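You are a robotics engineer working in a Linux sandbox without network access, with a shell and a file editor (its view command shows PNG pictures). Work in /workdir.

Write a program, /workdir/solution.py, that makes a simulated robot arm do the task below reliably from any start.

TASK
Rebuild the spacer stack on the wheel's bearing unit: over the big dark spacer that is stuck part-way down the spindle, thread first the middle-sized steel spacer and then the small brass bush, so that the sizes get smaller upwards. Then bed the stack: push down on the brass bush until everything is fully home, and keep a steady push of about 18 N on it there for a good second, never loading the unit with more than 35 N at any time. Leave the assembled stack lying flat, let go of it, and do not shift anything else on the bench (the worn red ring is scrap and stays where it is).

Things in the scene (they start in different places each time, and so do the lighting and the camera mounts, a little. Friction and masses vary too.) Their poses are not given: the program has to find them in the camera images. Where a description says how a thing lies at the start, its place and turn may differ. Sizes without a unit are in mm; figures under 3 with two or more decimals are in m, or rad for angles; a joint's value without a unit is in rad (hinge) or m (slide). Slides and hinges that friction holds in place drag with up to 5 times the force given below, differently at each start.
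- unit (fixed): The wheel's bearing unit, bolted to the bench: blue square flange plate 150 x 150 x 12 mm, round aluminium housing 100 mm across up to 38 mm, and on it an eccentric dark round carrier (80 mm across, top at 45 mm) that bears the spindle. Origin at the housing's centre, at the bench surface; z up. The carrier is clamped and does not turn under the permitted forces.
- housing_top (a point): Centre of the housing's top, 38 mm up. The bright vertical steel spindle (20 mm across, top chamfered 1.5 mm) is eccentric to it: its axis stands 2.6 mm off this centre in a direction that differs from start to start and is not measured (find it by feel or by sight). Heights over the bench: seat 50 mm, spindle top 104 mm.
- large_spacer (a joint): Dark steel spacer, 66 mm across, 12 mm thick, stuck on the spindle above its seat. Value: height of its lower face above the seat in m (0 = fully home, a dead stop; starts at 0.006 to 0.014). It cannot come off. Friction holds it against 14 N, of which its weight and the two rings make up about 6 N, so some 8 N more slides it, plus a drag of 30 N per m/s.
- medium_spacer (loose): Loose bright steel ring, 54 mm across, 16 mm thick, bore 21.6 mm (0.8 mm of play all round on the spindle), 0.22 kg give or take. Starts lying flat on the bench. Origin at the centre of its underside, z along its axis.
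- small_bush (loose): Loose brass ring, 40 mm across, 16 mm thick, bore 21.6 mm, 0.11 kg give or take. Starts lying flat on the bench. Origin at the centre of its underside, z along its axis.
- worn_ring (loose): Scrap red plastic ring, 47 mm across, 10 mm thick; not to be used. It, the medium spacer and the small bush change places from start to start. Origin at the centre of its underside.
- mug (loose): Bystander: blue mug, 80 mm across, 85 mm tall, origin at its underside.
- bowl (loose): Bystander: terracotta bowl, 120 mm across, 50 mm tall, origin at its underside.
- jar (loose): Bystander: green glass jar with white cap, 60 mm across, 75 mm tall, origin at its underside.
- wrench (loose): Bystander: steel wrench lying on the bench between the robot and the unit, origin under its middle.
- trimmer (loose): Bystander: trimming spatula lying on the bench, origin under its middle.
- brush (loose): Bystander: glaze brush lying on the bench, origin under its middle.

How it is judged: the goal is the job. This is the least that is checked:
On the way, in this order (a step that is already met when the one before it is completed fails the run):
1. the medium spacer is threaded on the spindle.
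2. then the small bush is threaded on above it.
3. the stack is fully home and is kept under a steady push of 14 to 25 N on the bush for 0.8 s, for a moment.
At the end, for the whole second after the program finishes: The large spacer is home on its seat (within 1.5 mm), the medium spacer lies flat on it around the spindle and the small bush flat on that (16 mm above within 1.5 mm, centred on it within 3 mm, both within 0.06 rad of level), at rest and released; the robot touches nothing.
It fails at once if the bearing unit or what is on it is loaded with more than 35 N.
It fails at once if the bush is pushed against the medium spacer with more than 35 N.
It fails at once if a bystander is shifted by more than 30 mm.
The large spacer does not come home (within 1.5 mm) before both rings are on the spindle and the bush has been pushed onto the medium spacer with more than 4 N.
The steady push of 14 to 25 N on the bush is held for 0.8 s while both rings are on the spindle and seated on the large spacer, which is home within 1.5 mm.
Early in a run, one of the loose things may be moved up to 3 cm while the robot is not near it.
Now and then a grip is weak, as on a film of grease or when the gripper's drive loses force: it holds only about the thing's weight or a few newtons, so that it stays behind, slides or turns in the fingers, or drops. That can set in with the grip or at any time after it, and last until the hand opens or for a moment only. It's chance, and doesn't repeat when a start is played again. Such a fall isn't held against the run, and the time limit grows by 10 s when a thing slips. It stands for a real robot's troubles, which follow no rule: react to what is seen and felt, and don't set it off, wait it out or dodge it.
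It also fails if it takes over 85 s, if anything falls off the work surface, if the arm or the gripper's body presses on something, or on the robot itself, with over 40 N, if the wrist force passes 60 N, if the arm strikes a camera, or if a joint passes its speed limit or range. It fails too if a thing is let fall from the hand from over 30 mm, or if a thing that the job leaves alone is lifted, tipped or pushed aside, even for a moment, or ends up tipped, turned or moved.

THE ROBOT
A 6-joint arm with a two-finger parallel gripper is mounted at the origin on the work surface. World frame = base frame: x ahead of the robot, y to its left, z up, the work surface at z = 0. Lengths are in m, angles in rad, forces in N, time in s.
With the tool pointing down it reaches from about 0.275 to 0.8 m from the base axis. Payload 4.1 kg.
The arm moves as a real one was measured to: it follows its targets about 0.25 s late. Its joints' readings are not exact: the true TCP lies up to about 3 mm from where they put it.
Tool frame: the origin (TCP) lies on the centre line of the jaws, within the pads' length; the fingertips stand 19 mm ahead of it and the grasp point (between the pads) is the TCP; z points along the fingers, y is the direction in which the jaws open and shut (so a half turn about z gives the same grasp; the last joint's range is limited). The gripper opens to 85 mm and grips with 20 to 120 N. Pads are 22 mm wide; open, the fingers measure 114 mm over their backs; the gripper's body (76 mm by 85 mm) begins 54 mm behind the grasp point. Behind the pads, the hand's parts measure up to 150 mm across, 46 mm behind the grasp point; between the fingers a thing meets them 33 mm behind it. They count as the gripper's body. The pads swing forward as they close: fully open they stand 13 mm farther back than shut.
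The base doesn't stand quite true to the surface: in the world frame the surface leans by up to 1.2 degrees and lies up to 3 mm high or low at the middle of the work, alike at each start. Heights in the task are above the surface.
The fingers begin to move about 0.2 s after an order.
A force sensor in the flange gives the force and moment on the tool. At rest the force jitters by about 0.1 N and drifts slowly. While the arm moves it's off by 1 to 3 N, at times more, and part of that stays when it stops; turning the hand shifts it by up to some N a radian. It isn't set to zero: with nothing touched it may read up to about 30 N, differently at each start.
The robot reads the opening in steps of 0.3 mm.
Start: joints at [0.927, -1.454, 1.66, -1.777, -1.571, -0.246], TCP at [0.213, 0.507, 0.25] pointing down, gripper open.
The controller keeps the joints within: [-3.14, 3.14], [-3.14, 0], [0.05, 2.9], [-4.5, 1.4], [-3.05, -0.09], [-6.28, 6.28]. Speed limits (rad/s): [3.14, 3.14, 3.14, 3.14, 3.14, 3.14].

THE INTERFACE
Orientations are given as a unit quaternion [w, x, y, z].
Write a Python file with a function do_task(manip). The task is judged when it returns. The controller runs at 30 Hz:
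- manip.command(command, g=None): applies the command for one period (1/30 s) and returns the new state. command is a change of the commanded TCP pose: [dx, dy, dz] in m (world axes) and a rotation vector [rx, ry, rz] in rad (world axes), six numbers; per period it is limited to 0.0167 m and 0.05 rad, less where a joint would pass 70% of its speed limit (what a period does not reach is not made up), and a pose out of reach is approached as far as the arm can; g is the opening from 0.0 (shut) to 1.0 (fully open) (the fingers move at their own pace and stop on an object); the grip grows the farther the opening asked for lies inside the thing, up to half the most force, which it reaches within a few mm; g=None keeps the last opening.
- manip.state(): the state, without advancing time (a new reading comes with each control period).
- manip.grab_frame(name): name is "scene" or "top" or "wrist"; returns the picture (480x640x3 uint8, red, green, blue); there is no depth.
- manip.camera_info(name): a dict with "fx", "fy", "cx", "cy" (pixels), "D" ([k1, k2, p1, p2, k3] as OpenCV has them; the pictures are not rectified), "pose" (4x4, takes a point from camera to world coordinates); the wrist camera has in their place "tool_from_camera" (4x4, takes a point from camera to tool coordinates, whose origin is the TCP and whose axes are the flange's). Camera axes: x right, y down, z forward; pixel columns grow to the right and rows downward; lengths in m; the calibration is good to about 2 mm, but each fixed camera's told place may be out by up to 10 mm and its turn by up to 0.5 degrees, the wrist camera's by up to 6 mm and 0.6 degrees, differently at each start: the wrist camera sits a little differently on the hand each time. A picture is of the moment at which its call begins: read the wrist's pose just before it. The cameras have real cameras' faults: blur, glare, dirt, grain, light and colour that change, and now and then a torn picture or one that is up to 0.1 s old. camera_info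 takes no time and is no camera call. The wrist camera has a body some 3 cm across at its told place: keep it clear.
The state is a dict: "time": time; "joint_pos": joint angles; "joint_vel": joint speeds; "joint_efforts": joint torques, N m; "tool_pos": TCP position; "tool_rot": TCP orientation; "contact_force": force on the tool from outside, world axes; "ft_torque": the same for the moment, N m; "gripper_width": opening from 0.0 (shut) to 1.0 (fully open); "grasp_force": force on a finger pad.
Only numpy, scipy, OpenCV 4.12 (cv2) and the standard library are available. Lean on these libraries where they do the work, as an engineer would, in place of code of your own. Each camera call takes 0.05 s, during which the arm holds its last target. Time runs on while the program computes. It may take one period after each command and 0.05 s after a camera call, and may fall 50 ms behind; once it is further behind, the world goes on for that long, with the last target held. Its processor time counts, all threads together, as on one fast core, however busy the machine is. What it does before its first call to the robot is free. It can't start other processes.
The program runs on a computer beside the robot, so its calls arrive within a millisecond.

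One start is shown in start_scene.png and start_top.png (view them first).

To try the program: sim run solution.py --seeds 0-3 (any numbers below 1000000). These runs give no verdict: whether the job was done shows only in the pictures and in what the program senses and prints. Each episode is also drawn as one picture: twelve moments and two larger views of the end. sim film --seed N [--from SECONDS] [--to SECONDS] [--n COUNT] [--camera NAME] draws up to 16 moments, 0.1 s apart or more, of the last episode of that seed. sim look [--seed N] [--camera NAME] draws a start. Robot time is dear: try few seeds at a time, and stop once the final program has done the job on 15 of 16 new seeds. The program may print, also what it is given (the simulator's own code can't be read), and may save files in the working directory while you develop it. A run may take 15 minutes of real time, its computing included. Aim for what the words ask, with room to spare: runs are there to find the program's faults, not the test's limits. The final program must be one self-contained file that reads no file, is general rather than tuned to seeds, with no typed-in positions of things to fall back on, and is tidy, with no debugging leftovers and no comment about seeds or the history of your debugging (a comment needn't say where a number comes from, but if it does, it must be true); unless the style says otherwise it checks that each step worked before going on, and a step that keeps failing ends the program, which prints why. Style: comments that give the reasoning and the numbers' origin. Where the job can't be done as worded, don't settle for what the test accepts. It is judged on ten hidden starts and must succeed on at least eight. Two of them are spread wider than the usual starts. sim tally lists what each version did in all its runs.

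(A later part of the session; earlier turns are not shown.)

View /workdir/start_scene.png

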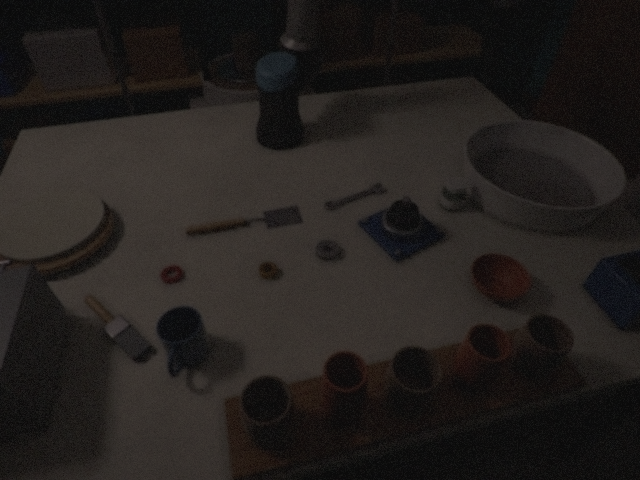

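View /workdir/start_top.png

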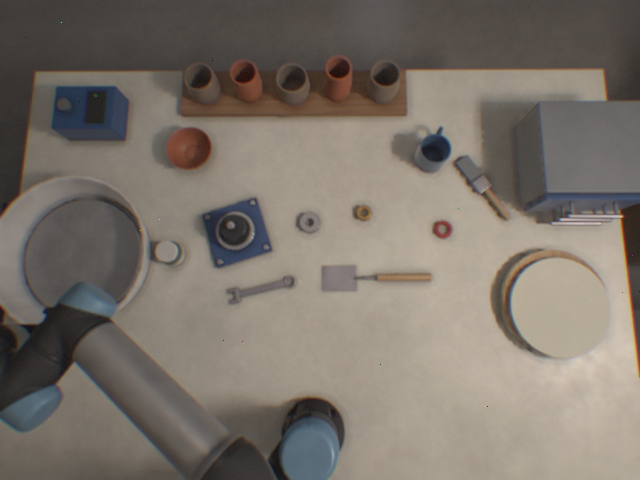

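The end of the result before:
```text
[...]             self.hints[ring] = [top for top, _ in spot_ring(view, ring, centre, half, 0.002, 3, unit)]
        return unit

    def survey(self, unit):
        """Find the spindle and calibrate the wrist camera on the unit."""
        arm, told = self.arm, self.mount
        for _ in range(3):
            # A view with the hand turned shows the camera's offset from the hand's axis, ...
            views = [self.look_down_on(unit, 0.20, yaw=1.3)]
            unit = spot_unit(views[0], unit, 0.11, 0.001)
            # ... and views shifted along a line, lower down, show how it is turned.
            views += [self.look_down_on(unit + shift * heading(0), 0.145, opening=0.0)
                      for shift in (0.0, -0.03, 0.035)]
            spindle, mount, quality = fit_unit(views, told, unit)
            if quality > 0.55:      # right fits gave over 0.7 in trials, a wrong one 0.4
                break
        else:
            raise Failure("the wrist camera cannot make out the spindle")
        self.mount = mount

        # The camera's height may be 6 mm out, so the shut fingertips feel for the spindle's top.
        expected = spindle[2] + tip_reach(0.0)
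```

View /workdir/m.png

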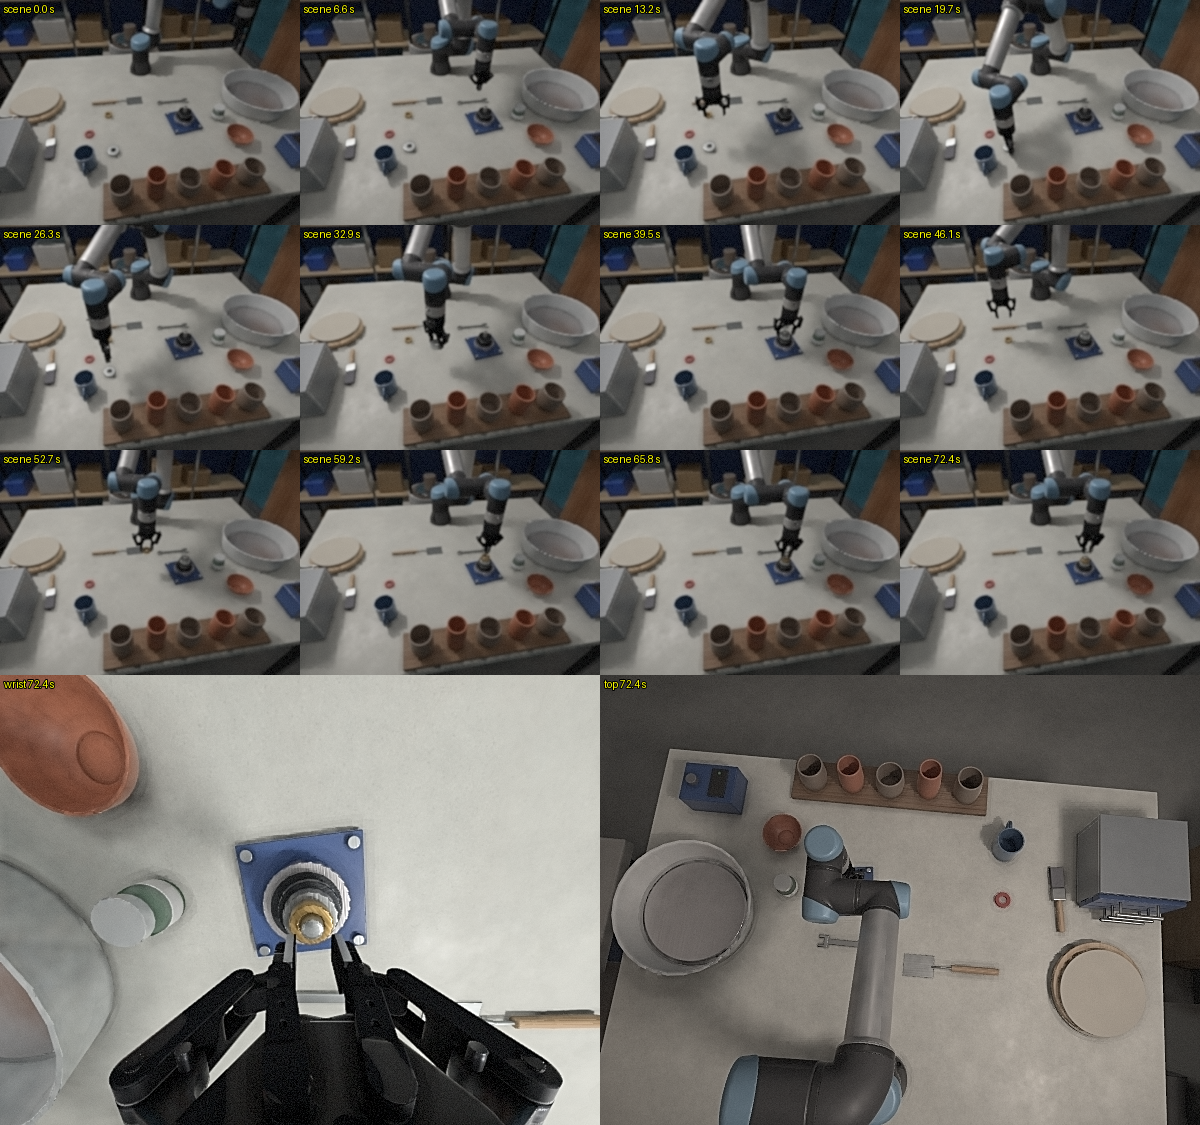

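```bash
cd /workdir; python3 - <<'E'
s=open('solution.py').read()
def rep(a,b):
    global s
    assert s.count(a)==1,a
    s=s.replace(a,b)
def between(a,b,new):
    global s
    i=s.index(a); j=s.index(b,i) if b else len(s)
    s=s[:i]+new+s[j:]
between("# Sizes from the task","class Failure",'''Ring = namedtuple("Ring", "name radius colour")
Place = namedtuple("Place", "pos rot")

# From the task; heights are above the bench.
SPACER = Ring("medium spacer", 0.027, "steel")
BUSH = Ring("small bush", 0.020, "brass")
THICK, BORE = 0.016, 0.0108                 # both rings: thickness and bore radius
HOUSING_R, HOUSING_Z = 0.050, 0.038
CARRIER_R, CARRIER_Z = 0.040, 0.045
SPINDLE_R, SPINDLE_Z = 0.010, 0.104
LARGE_R, LARGE_TOP = 0.033, 0.062           # large spacer; its top when home is 50 + 12 mm up
STUCK_MAX = 0.014                           # it starts at most this far above home
MUG_Z = 0.085
FULL_OPENING = 0.085
PUSH = 18.0
DT = 1 / 30
LAG = 0.25                                  # the arm follows its target this late

# Chosen or measured.
TRAVEL_Z = 0.150        # TCP height at which a held ring clears the spindle by some 25 mm
TIP_GAP = 0.002         # fingertips stay this far above a ring's underside
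JAW_GAP = 0.006         # room on each side of a ring between the open pads
BEVEL = 0.0003          # rounded rims show this far inside their size, as fitted to pictures
TOUCH = 2.5             # contact threshold; the force wanders by about 1 N in slow moves
YIELD = 0.0002          # m/s per N; with the arm's measured 16 N/mm and lag, it barely overshoots

UP = np.array([0.0, 0.0, 1.0])


''')
rep("hand yielding to side forces, and checked by sight. A lost ring is looked for and fetched again.","hand yielding to side forces, and checked by touch and sight. A lost ring is fetched again.")
rep("""less when open, and agreed with touches
    on the bench to about 0.5 mm.""","""less when open, and agreed with the heights
    at which wide and half-shut fingers met the bench to about 0.5 mm.""")
rep('''    values, quality = fit_outline(views, outline, np.r_[housing, SPINDLE_Z, housing, offset, 0, 0, 0],
                                  [0.01] * 5 + [0.003] * 2 + [0.005] * 3, (7, 6, 4, 3, 2, 1.5, 1.5))
''','''    start = np.r_[housing, SPINDLE_Z, housing, offset, np.zeros(3)]
    spread = [0.01] * 5 + [0.003] * 2 + [0.005] * 3
    values, quality = fit_outline(views, outline, start, spread, (7, 6, 4, 3, 2, 1.5, 1.5))
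''')
rep('''    def mount(values):
''','''    # The values: spindle's top (3), housing's centre (2), mount's shift (2) and turn (3).
    def mount(values):
''')
rep("            self.hints[ring] = [top for top, _ in spot_ring(view, ring, centre, half, 0.002, 3, unit)]","            spots = spot_ring(view, ring, centre, half, 0.002, 3, unit)\n            self.hints[ring] = [top for top, _ in spots]")
rep('''        arm.move(at_height(spindle, expected + 0.011))
        arm.tare()
        touched = arm.feel_down(expected - 0.011, 0.007)''','''        arm.move(at_height(spindle, expected + 0.010))
        arm.tare()
        touched = arm.feel_down(expected - 0.010, 0.005)    # slowly: the unit takes only 35 N''')
between("            found = origin = None","            if np.linalg.norm((arm.pos - self.spindle)",'''            found = origin = None
            self.hints[ring] = [top]
            try:
                height = self.pick(ring, top, view)
                origin = Place(arm.target, arm.rot)
                self.thread(ring, height, rest)
                self.hints[ring] = [self.spindle]
            except Retry as reason:
                report(arm, f"{ring.name}: {reason}")
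                if origin and not arm.held:     # it fell about where the hand is now
                    self.hints[ring] = [arm.pos]
                if arm.target[2] < arm.pos[2]:
                    arm.back_off()
                if arm.held:
                    with suppress(Retry):
                        self.put_back(origin)
            self.release(ring)
            if origin:
                self.dropped.add(ring)
''')
rep("        if quality < 0.3:\n","        if quality < 0.3:       # good close views gave 0.37 or more in trials\n")
rep("        arm.wait(0.15)\n        arm.wait(0.55, opening=2 * ring.radius - 0.010)\n","        arm.wait(0.15)\n        # Asking for 10 mm less gives the full grip, and pads that close up if the ring is lost.\n        arm.wait(0.55, opening=2 * ring.radius - 0.010)\n")
rep('''        self.push(PUSH, home, 1.5)
        if arm''','''        self.push(PUSH, home, 1.5)      # "a good second"
        if arm''')
rep("        if gap > 0.0015:\n","        if gap > 0.0015:    # the task's tolerance\n")
rep("    from_spindle = plan.distance_to(spindle)\n","    from_spindle = plan.distance_to(spindle)    # the flange's corners reach 106 mm\n")
open('solution.py','w').write(s)
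E
awk 'length>100' solution.py
cat > hook_drop.py <<'E'
_s2=Arm.step; _done=set()
def _step2(self,*a,**k):
    j=_J[0]
    if self.held and self.held not in _done and self.pos[2]>.11 and np.linalg.norm((self.pos-j.spindle)[:2])<DIST[self.held.colour]:
        _done.add(self.held); self._drop=[0,self.held.radius]; print('staged drop',np.round(self.pos,3))
    d=getattr(self,'_drop',None)
    if d:
        d[0]+=1
        if d[0]==1: a=a[:2]; k['opening']=2*d[1]+.003
        if d[0]==7: a=a[:2]; k['opening']=2*d[1]-.010; self._drop=None
    _s2(self,*a,**k)
Arm.step=_step2
Job.press=lambda self:None
E
(cat solution.py harness.py hook_drop.py; echo "DIST=dict(steel=.22,brass=.13)") > dev.py; sim run dev.py --seeds 14,15; (cat solution.py harness.py hook_drop.py; echo "DIST=dict(steel=.09,brass=.04)") > dev.py; sim run dev.py --seeds 16,17
```

```text
seed 14: ran (83.37 s, 2.12 s of it while the program computed)
  peaks (forces smoothed over 0.04 s; joint_speed as a share of its limit): {'wrist_N': 26.47, 'joint_speed': 0.41}
  printed:
    [ 12.1 s] spindle top at (657.9, 145.2, 105.6) mm, fit 0.76
    [ 16.8 s] medium spacer at (413.4, -183.8, 0.6) mm, fit 0.58, hand turned -10 deg
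    staged drop [ 0.533 -0.029  0.14 ]
    [ 22.7 s] medium spacer: it slipped out of the fingers
    [ 28.0 s] medium spacer at (568.6, 28.4, 2.6) mm, fit 0.62, hand turned 0 deg
    [ 34.3 s] medium spacer sits (-0.9, 0.1, -0.0) mm from where it should in the hand, tilted -0.00 rad, fit 0.60
    [ 43.7 s] medium spacer is on the spindle
    [ 47.4 s] small bush at (689.0, -97.6, 1.7) mm, fit 0.59, hand turned -20 deg
    staged drop [0.676 0.018 0.141]
    [ 52.9 s] small bush: it slipped out of the fingers
    [ 66.5 s] small bush at (764.2, -173.3, -0.0) mm, fit 0.62, hand turned 20 deg
    [ 73.3 s] small bush sits (-0.6, 0.0, -0.1) mm from where it should in the hand, tilted -0.00 rad, fit 0.64
    [ 81.9 s] small bush is on the spindle
    /workdir/d/r_22178371.pkl
seed 15: ran (89.8 s, 2.75 s of it while the program computed)
  peaks (forces smoothed over 0.04 s; joint_speed as a share of its limit): {'wrist_N': 24.23, 'joint_speed': 0.43}
  printed:
    [ 11.9 s] spindle top at (468.4, 200.9, 105.7) mm, fit 0.76
    [ 16.5 s] medium spacer at (401.4, -264.2, 1.3) mm, fit 0.56, hand turned -20 deg
    [ 20.7 s] medium spacer: it slipped out of the fingers
    [ 25.4 s] medium spacer at (399.9, -265.8, -0.0) mm, fit 0.57, hand turned -50 deg
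    staged drop [ 0.441 -0.01   0.139]
    [ 32.1 s] medium spacer: it slipped out of the fingers
    [ 42.2 s] medium spacer at (407.9, 45.5, 2.2) mm, fit 0.56, hand turned -70 deg
    [ 49.2 s] medium spacer sits (-0.4, 0.2, 0.1) mm from where it should in the hand, tilted 0.01 rad, fit 0.54
    [ 59.1 s] medium spacer is on the spindle
    [ 64.1 s] small bush at (660.6, -120.5, 1.7) mm, fit 0.63, hand turned -60 deg
    staged drop [0.533 0.099 0.142]
    [ 70.2 s] small bush: it slipped out of the fingers
    /workdir/d/r_22179071.pkl
    [ 88.2 s] giving up: the small bush is nowhere to be seen
    /workdir/d/r_22180006.pkl
seed 14 drawn, picture: /workdir/pics/film_26_14.png
seed 15 drawn, picture: /workdir/pics/film_26_15.png
2 run
seed 16: stopped at 85.00 s: out of time (85.0 s, 2.11 s of it while the program computed)
  peaks (forces smoothed over 0.04 s; joint_speed as a share of its limit): {'wrist_N': 13.07, 'joint_speed': 0.51}
  printed:
    [ 12.2 s] spindle top at (583.5, 151.1, 105.5) mm, fit 0.79
    [ 17.9 s] medium spacer at (601.6, -186.2, -1.4) mm, fit 0.49, hand turned 80 deg
    staged drop [0.589 0.066 0.139]
    [ 24.0 s] medium spacer: it slipped out of the fingers
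    [ 33.6 s] medium spacer at (603.9, 12.5, 0.3) mm, fit 0.50, hand turned 80 deg
    [ 40.5 s] medium spacer sits (0.4, 0.7, 0.0) mm from where it should in the hand, tilted -0.00 rad, fit 0.63
    [ 50.8 s] medium spacer is on the spindle
    [ 54.8 s] small bush at (600.9, -126.8, 0.7) mm, fit 0.47, hand turned 30 deg
    staged drop [0.587 0.113 0.141]
    [ 60.7 s] small bush: it slipped out of the fingers
    [ 73.8 s] small bush at (626.3, -62.4, -0.6) mm, fit 0.44, hand turned 60 deg
    [ 80.3 s] small bush sits (-0.4, 0.7, -0.0) mm from where it should in the hand, tilted -0.00 rad, fit 0.65
    /workdir/d/r_22190249.pkl
    /workdir/d/r_22190555.pkl
seed 17: stopped at 85.00 s: out of time (85.0 s, 2.12 s of it while the program computed)
  peaks (forces smoothed over 0.04 s; joint_speed as a share of its limit): {'wrist_N': 13.38, 'joint_speed': 0.45}
  printed:
    [ 12.7 s] spindle top at (619.0, 80.7, 105.0) mm, fit 0.79
    [ 17.4 s] medium spacer at (583.8, -83.1, 1.2) mm, fit 0.41, hand turned -70 deg
    staged drop [ 0.601 -0.005  0.138]
    [ 23.1 s] medium spacer: it slipped out of the fingers
    [ 32.9 s] medium spacer at (608.6, -59.4, 0.9) mm, fit 0.47, hand turned -80 deg
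    [ 40.7 s] medium spacer sits (0.4, 0.8, -0.0) mm from where it should in the hand, tilted 0.00 rad, fit 0.66
    [ 50.7 s] medium spacer is on the spindle
    [ 56.0 s] small bush at (464.3, -360.5, -1.6) mm, fit 0.49, hand turned -60 deg
    staged drop [0.608 0.046 0.141]
    [ 62.7 s] small bush: it slipped out of the fingers
    [ 67.5 s] small bush at (613.2, 77.0, 113.6) mm, fit 0.33, hand turned -20 deg
    [ 71.7 s] small bush: the grip measures 30 mm
    [ 77.0 s] small bush at (613.4, 76.8, 113.7) mm, fit 0.34, hand turned -20 deg
    [ 81.2 s] small bush: the grip measures 30 mm
    /workdir/d/r_22191191.pkl
    /workdir/d/r_22191614.pkl
seed 16 drawn, picture: /workdir/pics/film_28_16.png
seed 17 drawn, picture: /workdir/pics/film_28_17.png
2 run
```

```bash
cd /workdir; cat > t11.py <<'E'
from dv import *
ims=[]
for f,t0,t1 in (('d/r_22180006.pkl',32,40),('d/r_22180006.pkl',70,80),('d/r_22191614.pkl',23,31),('d/r_22191614.pkl',62,68)):
    o,vs=load(f); print([round(v.t,1) for v in vs])
    ims+=[cv2.putText((v.image*200/np.percentile(v.image,90)).clip(0,255).astype(np.uint8)[...,::-1].copy(),f'{v.t:.1f}',(5,25),0,1,(0,255,0),2) for v in vs if t0<v.t<t1][:3]
sheet(ims,3)
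E
python3 t11.py
```

View /workdir/m.png

View /workdir/pics/film_26_15.png

```text
[0.0, 2.8, 5.1, 6.1, 7.4, 14.6, 16.5, 22.8, 25.4, 36.5, 37.7, 39.2, 42.2, 49.2, 59.1, 61.4, 64.1, 74.2, 75.1, 77.3, 81.3, 82.7, 84.0, 87.1, 88.2]
[0.0, 2.8, 5.1, 6.1, 7.4, 14.6, 16.5, 22.8, 25.4, 36.5, 37.7, 39.2, 42.2, 49.2, 59.1, 61.4, 64.1, 74.2, 75.1, 77.3, 81.3, 82.7, 84.0, 87.1, 88.2]
[0.0, 3.5, 5.8, 6.8, 8.1, 14.5, 17.4, 27.4, 28.4, 29.8, 32.9, 40.7, 50.7, 53.3, 56.0, 66.2, 67.5, 75.7, 77.0]
[0.0, 3.5, 5.8, 6.8, 8.1, 14.5, 17.4, 27.4, 28.4, 29.8, 32.9, 40.7, 50.7, 53.3, 56.0, 66.2, 67.5, 75.7, 77.0]
```

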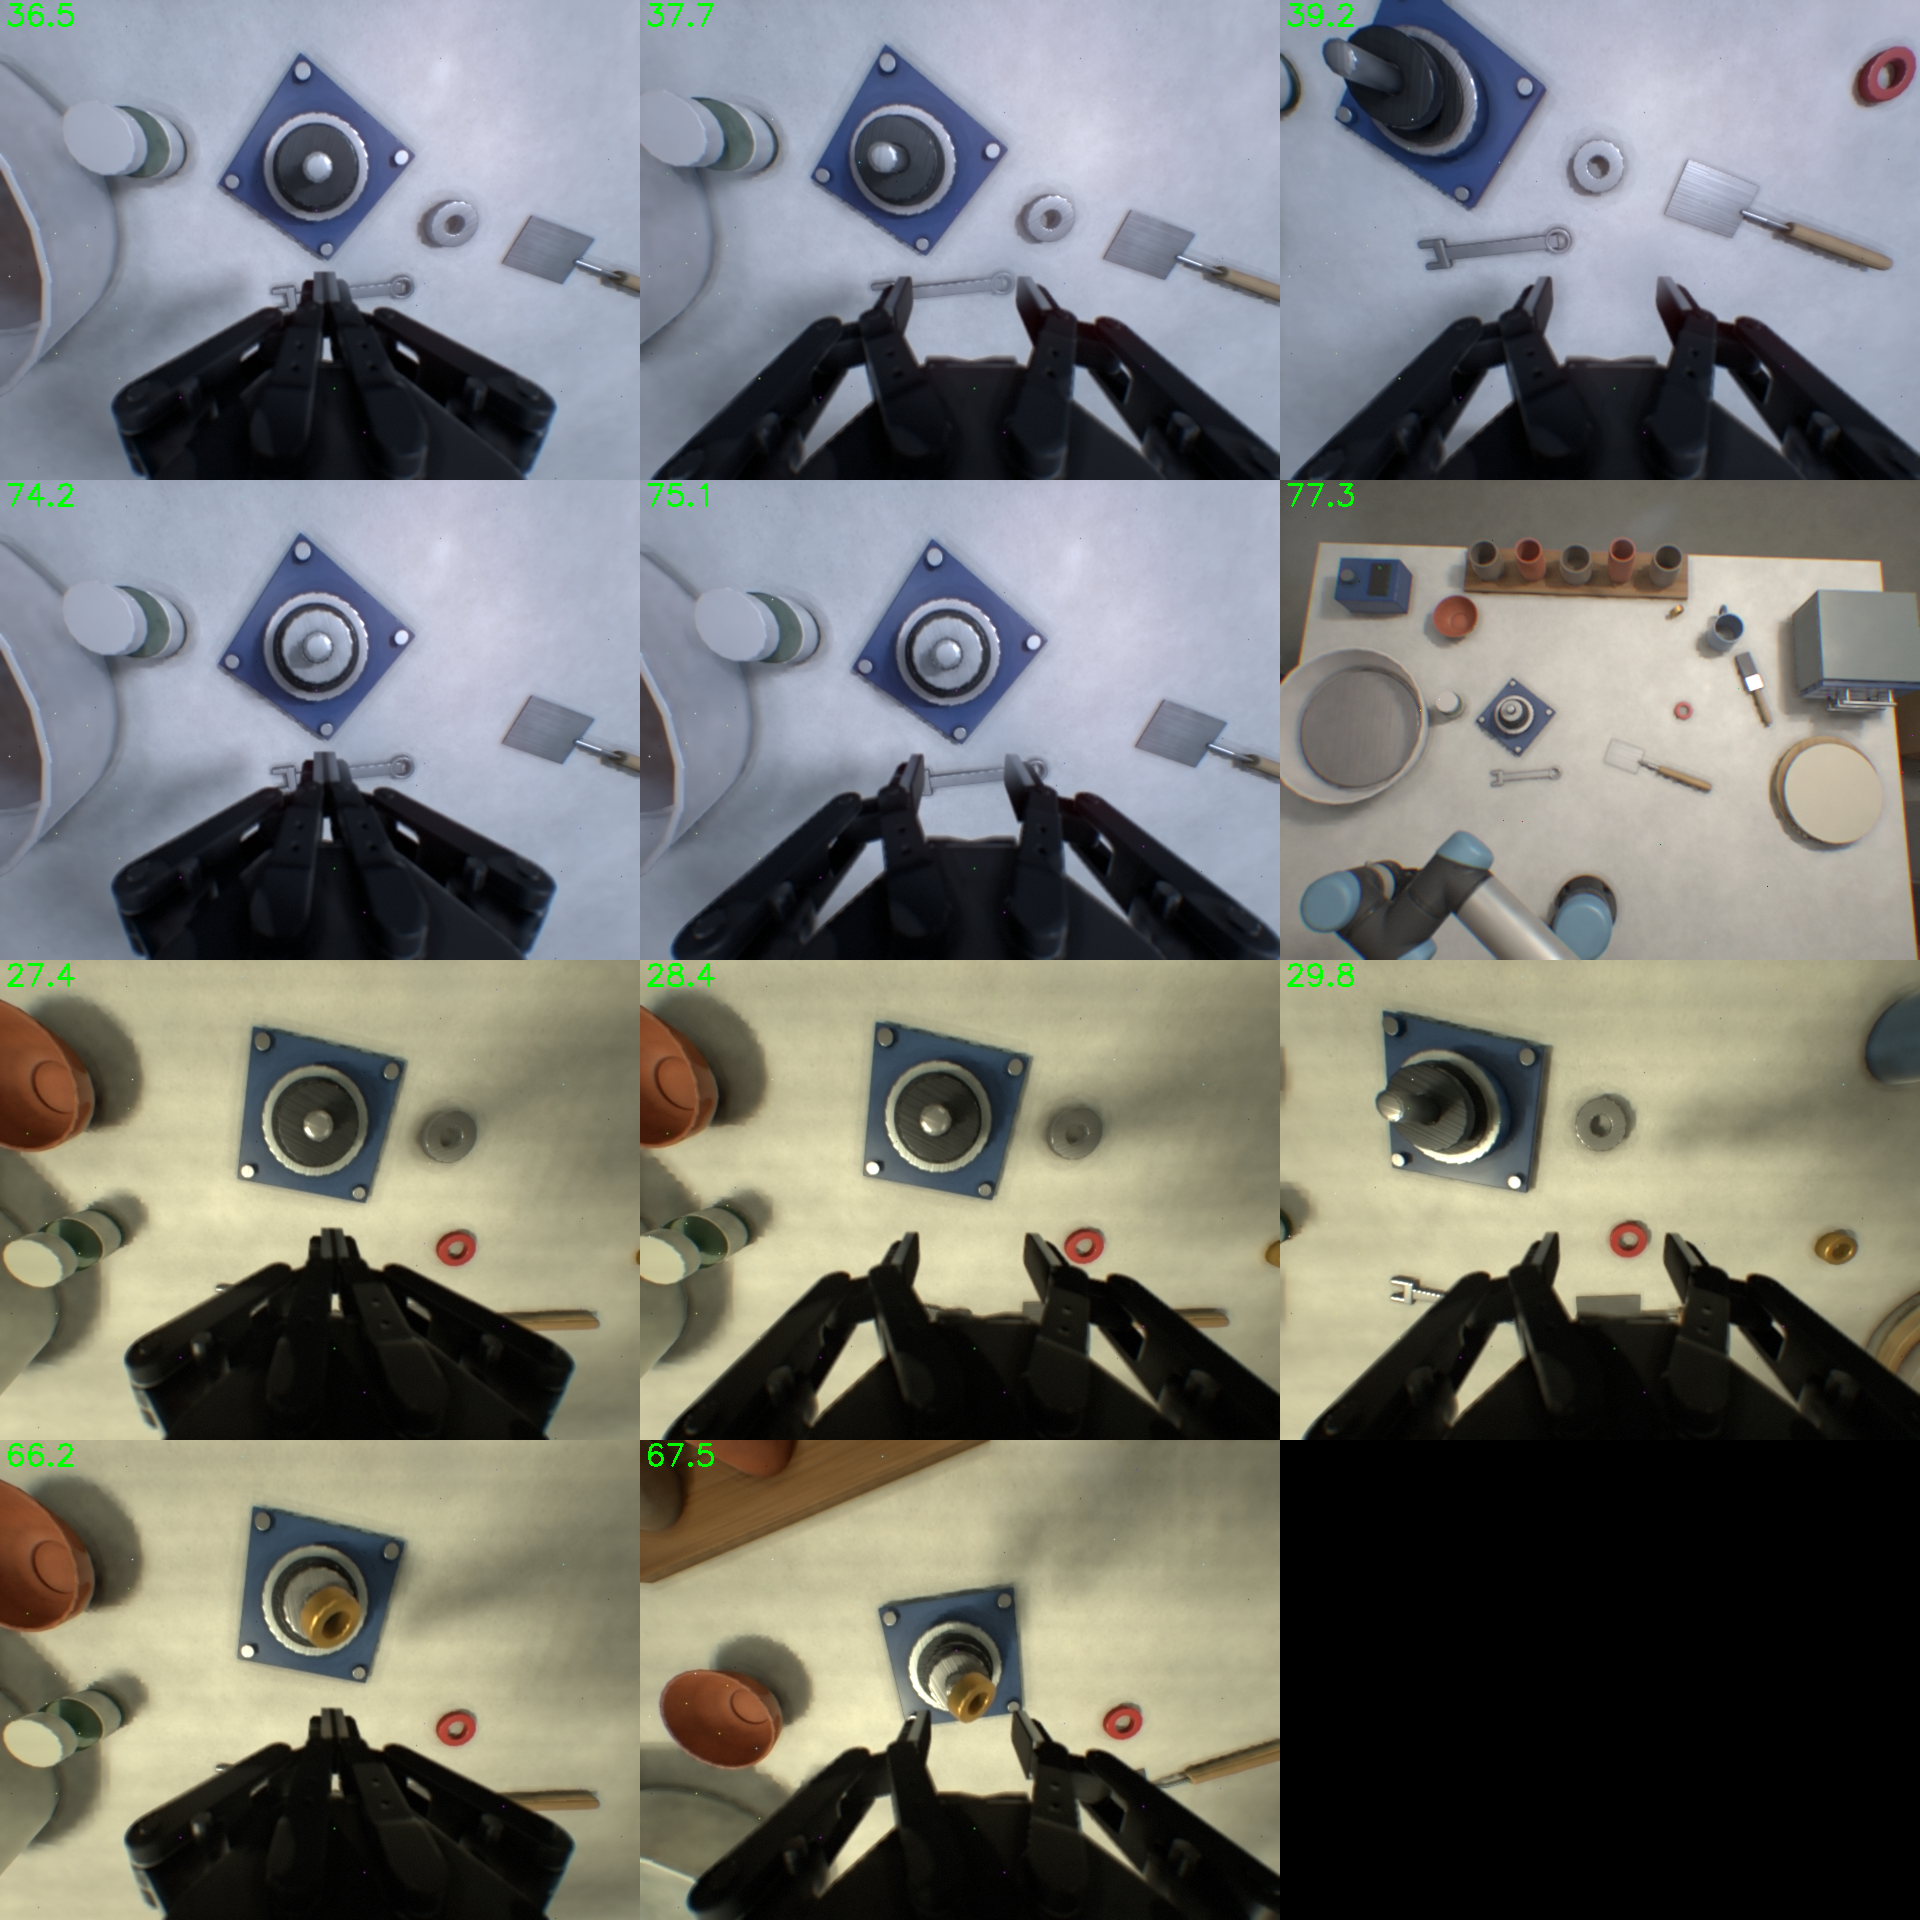

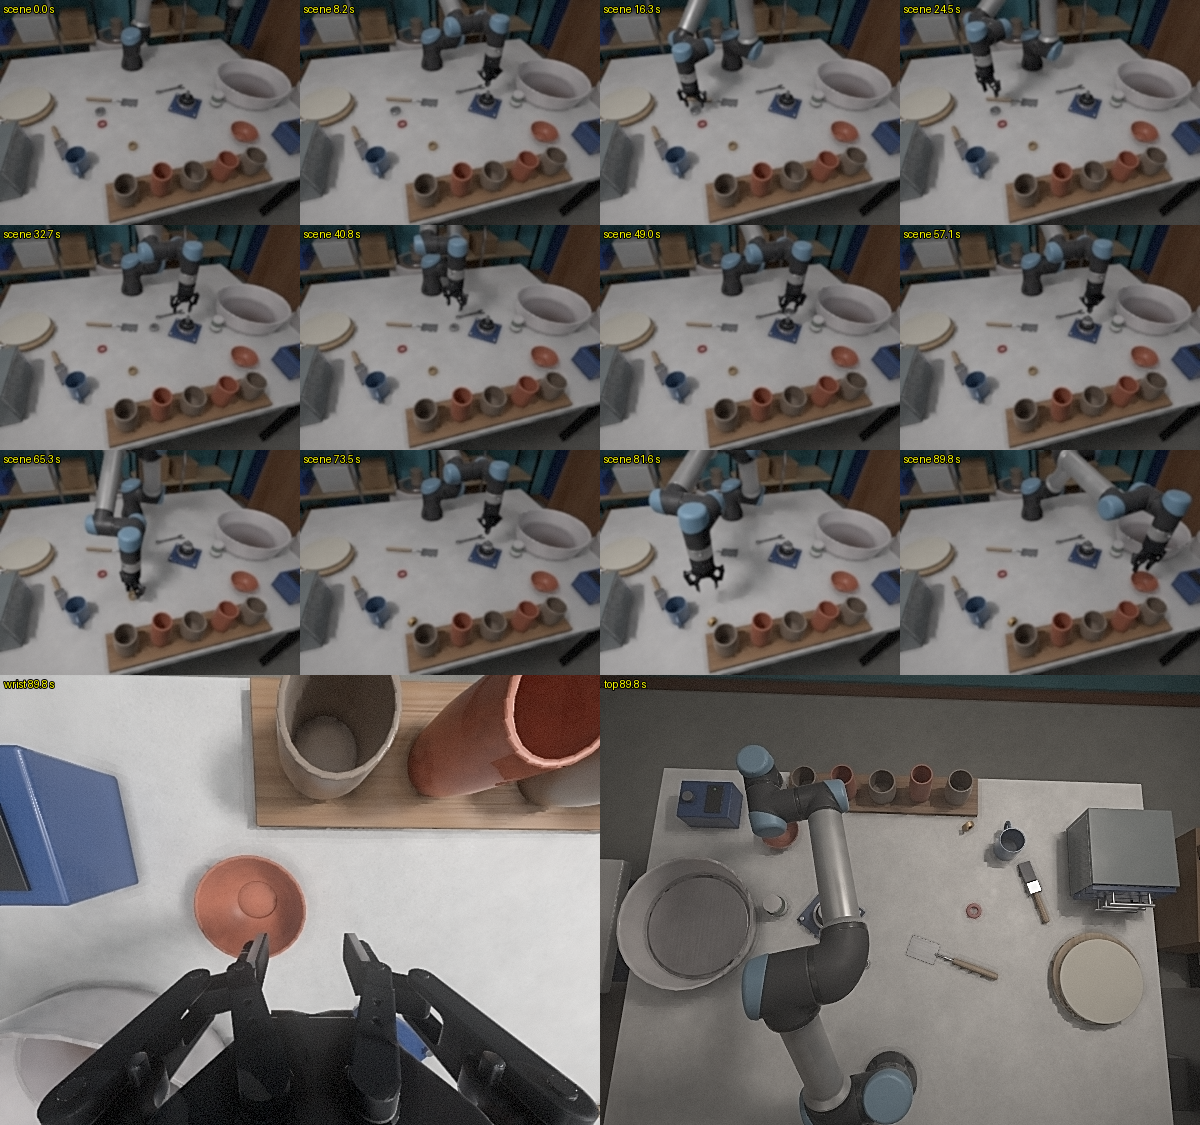

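```bash
cd /workdir; python3 - <<'E'
s=open('solution.py').read()
def rep(a,b):
    global s
    assert s.count(a)==1,a
    s=s.replace(a,b)
def between(a,b,new):
    global s
    i=s.index(a); j=s.index(b,i) if b else len(s)
    s=s[:i]+new+s[j:]
between("    def threaded(",'        plan = Plan(view, at_height(self.spindle, self.bench + rest','''    def nudge(self, ring, yaw):
        """Close the pads about the spindle's axis, which shoves a perched ring over it."""
        arm = self.arm
        wide, narrow = 2 * ring.radius + 0.028, 2 * ring.radius + 0.0005
        arm.move(at_height(self.spindle, TRAVEL_Z), hand_down(yaw), opening=wide)
        arm.tare()
        # The tips end 6 mm below the spindle's top: low for a tilted ring, clear of the stack.
        if arm.feel_down(self.spindle[2] - 0.006 + tip_reach(narrow), 0.025) is None:
            for opening in np.linspace(wide, narrow, 24):
                if arm.state["grasp_force"] > 5:    # it is caught, and must not be forced
                    break
                arm.step(opening=opening)
            else:
                arm.wait(0.3)
        arm.wait(0.4, opening=wide)

    def threaded(self, ring, rest):
        """Whether the ring is down on the stack, after helping it off the tip if need be."""
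        for yaw in (0.0, np.pi / 2, -np.pi / 4, np.pi / 4, None):
            if not self.perched():
                break
            if yaw is None:
                raise Failure(f"the {ring.name} is stuck on the spindle's tip")
            report(self.arm, f"{ring.name} is perched on the spindle's tip; nudging it")
            self.nudge(ring, yaw)
        view = self.look_down_on(self.spindle, TRAVEL_Z)
''')
rep('''        arm.rise()
        arm.move(at_height(self.spindle, TRAVEL_Z), hand_down(0), opening=0.0)
''','''        arm.rise(TRAVEL_Z + 0.005)
        arm.move(at_height(self.spindle, TRAVEL_Z + 0.005), opening=0.0)
''')
rep("+ 0.011, 0.02) is not None","+ 0.010, 0.025) is not None")
between("        arm, found = self.arm, None","            self.hints[ring] = [top]",'''        arm = self.arm
        for _ in range(5):
            top, view = self.locate(ring)
            origin = None
''')
between("            if np.linalg.norm((arm.pos - self.spindle)",'        raise Failure(f"the {ring.name} would not','''            at_spindle = np.linalg.norm((self.hints[ring][0] - self.spindle)[:2]) < 0.06
            if at_spindle and self.threaded(ring, rest):
                report(arm, f"{ring.name} is on the spindle")
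                return
''')
rep("count, spindle=None, farthest=np.inf):","count, spindle):")
between("    if spindle is not None:     # the spindle in","# ---------------------------------------------------------------- fitting",'''    # The spindle in the large spacer looks much like a steel ring, and is left out.
    return plan.peaks(score * (plan.distance_to(spindle) > HOUSING_R), 0.25, count)


''')
rep("max(close[2], TRAVEL_Z - 0.02)","TRAVEL_Z - 0.02")
rep('''hand_down(yaw), opening=opening,
                 settle=False)
        arm.move(close)''','''hand_down(yaw), settle=False)
        arm.move(close)''')
open('solution.py','w').write(s)
E
awk 'length>100' solution.py
cat >> hook_drop.py <<'E'
_pe=Job.perched
def _per(self):
    r=_pe(self)
    if r: self.look()
    return r
Job.perched=_per
E
(cat solution.py harness.py hook_drop.py; echo "DIST=dict(steel=-1,brass=.04)") > dev.py; sim run dev.py --seeds 17;(cat solution.py harness.py hook_drop.py; echo "DIST=dict(steel=.03,brass=.03)") > dev.py; sim run dev.py --seeds 18
```

```text
seed 17: ran (78.66 s, 1.69 s of it while the program computed)
  peaks (forces smoothed over 0.04 s; joint_speed as a share of its limit): {'wrist_N': 15.43, 'joint_speed': 0.45}
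  printed:
    [ 12.7 s] spindle top at (619.0, 80.7, 105.0) mm, fit 0.79
    [ 16.8 s] medium spacer at (583.7, -82.9, 0.2) mm, fit 0.53, hand turned -40 deg
    [ 23.3 s] medium spacer sits (-0.1, 0.8, -0.0) mm from where it should in the hand, tilted -0.00 rad, fit 0.67
    [ 33.1 s] medium spacer is on the spindle
    [ 38.6 s] small bush at (464.2, -360.6, -1.4) mm, fit 0.48, hand turned -70 deg
    staged drop [0.608 0.046 0.141]
    [ 45.4 s] small bush: it slipped out of the fingers
    [ 59.0 s] small bush at (442.3, -89.8, 6.6) mm, fit 0.72, hand turned -90 deg
    [ 66.5 s] small bush sits (-1.1, 1.1, -1.7) mm from where it should in the hand, tilted -0.34 rad, fit 0.60
    [ 77.2 s] small bush is on the spindle
    /workdir/d/r_22206116.pkl
seed 17 drawn, picture: /workdir/pics/film_29_17.png
1 run
seed 18: ran (59.17 s, 0.67 s of it while the program computed)
  peaks (forces smoothed over 0.04 s; joint_speed as a share of its limit): {'wrist_N': 20.79, 'joint_speed': 0.43}
  printed:
    [ 12.1 s] spindle top at (440.3, 219.5, 105.8) mm, fit 0.73
    [ 16.1 s] medium spacer at (528.1, -68.0, -1.6) mm, fit 0.39, hand turned -20 deg
    staged drop [0.45  0.192 0.139]
    [ 21.9 s] medium spacer: it slipped out of the fingers
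    [ 24.5 s] medium spacer is perched on the spindle's tip; nudging it
    [ 30.8 s] medium spacer is perched on the spindle's tip; nudging it
    [ 39.4 s] medium spacer is perched on the spindle's tip; nudging it
    [ 48.8 s] medium spacer is perched on the spindle's tip; nudging it
    [ 57.7 s] giving up: the medium spacer is stuck on the spindle's tip
    /workdir/d/r_22215814.pkl
seed 18 drawn, picture: /workdir/pics/film_30_18.png
1 run
```

```bash
cd /workdir; cat > t11.py <<'E'
from dv import *
o,vs=load('d/r_22215814.pkl'); print(o['spindle'])
ims=[cv2.resize((v.image*200/np.percentile(v.image,90)).clip(0,255).astype(np.uint8)[150:350,220:440,::-1].copy(),None,fx=2,fy=2) for v in vs if v.t>22]
sheet(ims,3)
L=o['L']
for r in L[(L[:,0]>22.5)&(L[:,0]<37)][::4]: print(f'{r[0]:.2f}',r[4:7]*1e3,r[7:10],f'{r[13]*1e3:.1f} {r[14]:.0f}')
E
python3 t11.py
```

View /workdir/m.png

```text
[0.44 0.22 0.11]
22.52 [440.18 219.49 141.13] [-1.34  0.59 -0.77] 65.9 0
22.65 [440.32 219.51 147.44] [-1.19  0.66 -0.55] 65.9 0
22.78 [440.36 219.53 152.02] [-0.94 -0.29 -0.99] 62.4 0
22.92 [440.31 219.52 153.92] [-1.14  0.54 -0.46] 43.0 0
23.05 [440.28 219.51 154.62] [-0.83 -0.05 -0.68] 22.9 0
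23.18 [440.28 219.51 154.87] [-1.22 -0.01 -0.94] 2.9 0
23.32 [440.27 219.51 154.95] [0.23 0.15 0.13] 0.0 0
23.45 [440.29 219.52 154.21] [-0.18 -0.29  0.62] 0.0 0
23.58 [440.29 219.52 152.02] [ 0.23 -0.29  1.33] 0.0 0
23.72 [440.28 219.51 149.11] [ 0.17 -0.07  1.18] 0.0 0
23.85 [440.37 219.54 146.06] [-0.84  0.37  5.32] -0.0 2
23.98 [440.36 219.59 145.27] [-0.65 -0.13  3.43] 0.0 1
24.12 [440.3  219.51 146.49] [-0.24  0.01  0.54] 0.0 0
24.25 [440.32 219.52 148.3 ] [-0.5   0.2   0.26] 0.0 0
24.38 [440.33 219.52 149.35] [-0.08 -0.05  0.61] 0.0 0
24.52 [440.33 219.52 149.77] [-0.45  0.3   0.73] 0.0 0
24.80 [440.31 219.52 149.97] [-0.3  -0.03  0.62] 0.0 0
24.93 [440.29 219.51 149.98] [ 0.03 -0.15  0.44] 8.3 0
25.07 [440.28 219.51 149.99] [0.38 0.02 0.28] 28.0 0
25.20 [440.3  219.52 149.22] [0.06 0.39 0.48] 48.1 0
25.33 [440.29 219.52 147.02] [-0.2   1.09  0.42] 67.2 0
25.47 [440.29 219.51 144.12] [-0.13  0.27  0.56] 81.9 0
25.60 [440.28 219.51 140.93] [-0.42 -0.03  0.42] 81.9 0
25.73 [440.28 219.51 137.65] [0.63 1.07 0.51] 81.9 0
25.87 [440.28 219.52 134.33] [0.06 0.13 0.69] 81.9 0
26.00 [440.29 219.51 131.  ] [0.08 0.52 0.82] 81.9 0
26.13 [440.28 219.52 127.67] [-0.24  0.65  0.84] 81.9 0
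26.27 [440.28 219.52 124.34] [-0.67  0.17  0.37] 81.9 0
26.40 [440.28 219.51 121.01] [0.6  0.06 0.66] 81.9 0
26.53 [440.27 219.51 117.83] [-0.66  0.45  0.05] 81.9 0
26.67 [440.25 219.5  115.97] [-0.97 -0.21  0.23] 81.9 0
26.80 [440.26 219.51 115.24] [-0.62  0.29  0.34] 81.9 0
26.93 [440.26 219.51 114.97] [-0.44  0.68  0.4 ] 81.9 0
27.07 [440.26 219.51 114.87] [-0.39  0.51  0.67] 81.9 0
27.20 [440.26 219.51 114.84] [-0.47  0.6   0.15] 77.4 0
27.33 [440.27 219.51 114.83] [-0.51  0.58  0.04] 72.6 0
27.47 [440.27 219.51 114.83] [-0.7   0.75  0.07] 67.8 0
27.60 [440.26 219.51 114.82] [-0.51  0.72  0.06] 63.1 0
27.73 [440.27 219.41 114.82] [-0.56 -0.62  0.89] 58.3 0
27.87 [440.22 218.99 114.76] [-1.93 -5.81  2.35] 54.5 2
28.00 [440.23 218.97 114.76] [-1.92 -5.92  2.07] 54.5 2
28.13 [440.24 218.96 114.76] [-1.75 -5.8   2.21] 54.5 2
28.27 [440.28 219.48 114.83] [0.29 0.12 0.47] 72.0 0
28.40 [440.27 219.51 114.83] [-0.14  0.18  0.27] 81.9 0
28.53 [440.16 219.48 116.72] [ 0.25  0.56 -0.87] 81.9 0
28.67 [440.3 219.5 127.1] [-0.21  0.84 -0.55] 81.9 0
28.80 [440.61 219.58 141.45] [-0.47 -0.41 -0.24] 81.9 0
28.93 [440.53 219.57 149.81] [-0.06  0.11  0.3 ] 78.7 0
29.07 [440.38 219.54 153.14] [-0.05  0.93  0.4 ] 60.2 0
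29.20 [440.31 219.52 154.35] [-0.2   0.03 -0.39] 40.1 0
29.33 [440.29 219.52 154.78] [-0.22  0.06  0.38] 19.1 0
29.47 [440.28 219.51 154.92] [ 0.17  0.18 -0.08] 0.6 0
29.60 [440.29 219.51 154.79] [-0.05  0.23 -0.11] 0.0 0
29.73 [440.3  219.51 153.25] [-0.53  0.11  0.26] 0.0 0
29.87 [440.29 219.51 150.62] [-0.84  0.11  0.28] 0.0 0
30.00 [440.28 219.51 147.54] [ 0.96 -0.2  -0.38] 0.0 0
30.13 [440.48 219.61 144.64] [-0.93  0.76  6.71] 0.0 3
30.27 [440.42 219.61 144.81] [-0.26  0.68  1.85] 0.0 1
30.40 [440.31 219.53 146.28] [-0.45 -0.04 -0.51] 0.0 0
30.53 [440.35 219.54 148.34] [-0.47 -0.07 -0.67] 0.0 0
30.67 [440.34 219.54 149.37] [-0.17  0.28 -0.26] 0.0 0
30.95 [440.34 219.53 149.93] [-0.08 -0.09 -0.22] 0.0 0
31.08 [440.33 219.54 149.97] [-0.3  -0.31  0.02] 0.0 0
31.22 [440.33 219.54 149.99] [-0.21 -0.18 -0.05] 13.4 0
31.35 [440.33 219.53 149.99] [-0.66 -0.43 -0.93] 33.1 0
31.48 [440.32 219.53 150.  ] [-0.51 -0.32  0.19] 52.9 0
31.62 [440.32 219.53 150.  ] [ 0.68  0.01 -0.15] 72.0 0
31.75 [440.32 219.53 150.  ] [-1.13 -0.15 -0.81] 81.9 0
31.88 [440.31 219.52 150.  ] [-2.6  -0.46 -0.06] 81.9 0
32.02 [440.3  219.52 149.99] [-2.26 -0.53  0.15] 81.9 0
32.15 [440.3  219.52 150.  ] [-1.7  -0.32  0.35] 81.9 0
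32.28 [440.29 219.52 150.  ] [-4.25 -0.93  0.03] 81.9 0
32.42 [440.28 219.52 150.  ] [-3.62 -1.55 -0.29] 81.9 0
32.55 [440.28 219.51 150.  ] [-3.38 -1.03 -1.07] 81.9 0
32.68 [440.27 219.51 150.  ] [-3.54 -1.99 -0.37] 81.9 0
32.82 [440.27 219.51 150.  ] [-3.2  -1.96 -0.74] 81.9 0
32.95 [440.27 219.51 150.  ] [-2.99 -2.16 -0.18] 81.9 0
33.08 [440.26 219.51 149.99] [-2.94 -2.73 -0.08] 81.9 0
33.22 [440.27 219.51 150.  ] [-3.17 -2.63 -0.13] 81.9 0
33.35 [440.26 219.51 149.99] [-3.56 -3.    0.19] 81.9 0
33.48 [440.26 219.51 149.99] [-3.53 -2.8  -0.24] 81.9 0
33.62 [440.28 219.51 149.95] [ 0.11 -0.1  -0.17] 81.9 0
33.75 [440.3  219.52 148.78] [ 0.06 -0.25  0.3 ] 81.9 0
33.88 [440.28 219.52 146.34] [-0.16  0.26  0.36] 81.9 0
34.02 [440.28 219.51 143.33] [0.35 0.28 0.19] 81.9 0
34.15 [440.28 219.52 140.11] [ 0.42 -0.1   0.47] 81.9 0
34.28 [440.29 219.51 136.82] [ 0.47 -0.32  0.41] 81.9 0
34.42 [440.29 219.51 133.5 ] [ 0.16 -0.28  0.64] 81.9 0
34.55 [440.28 219.51 130.17] [ 0.5  -0.34  0.5 ] 81.9 0
34.68 [440.28 219.51 126.84] [ 0.17  0.17 -0.09] 81.9 0
34.82 [440.28 219.51 123.51] [-0.28 -0.75 -0.01] 81.9 0
34.95 [440.28 219.51 120.17] [-0.13 -0.41 -0.06] 81.9 0
35.08 [440.25 219.51 117.21] [ 0.6  -0.32 -0.21] 81.9 0
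35.22 [440.25 219.5  115.72] [ 0.95 -0.29  0.66] 81.9 0
35.35 [440.26 219.51 115.14] [ 0.3  -0.56  0.61] 81.9 0
35.48 [440.27 219.51 114.94] [ 0.59 -0.47  0.96] 81.9 0
35.62 [440.26 219.51 114.86] [ 0.43 -0.71  0.6 ] 80.9 0
35.75 [440.26 219.51 114.84] [ 0.61 -0.31  0.87] 76.1 0
35.88 [440.27 219.51 114.83] [ 0.89 -0.26  0.65] 71.3 0
36.02 [440.26 219.51 114.83] [ 0.6  -0.45  0.88] 66.6 0
36.15 [440.26 219.51 114.83] [ 0.59 -0.3   0.77] 61.8 0
36.28 [440.26 219.51 114.82] [ 0.76 -0.53  0.88] 57.0 0
36.42 [440.69 219.4  115.09] [ 3.84 -1.17  1.39] 54.5 2
36.55 [440.7  219.39 115.1 ] [ 3.82 -0.85  1.58] 54.5 2
36.68 [440.5  219.44 114.99] [-0.12 -0.17  0.6 ] 58.0 0
36.82 [440.27 219.5  114.83] [-0.32 -0.14  0.87] 76.4 0
36.95 [440.25 219.51 114.88] [-0.17 -0.02  0.27] 81.9 0
```

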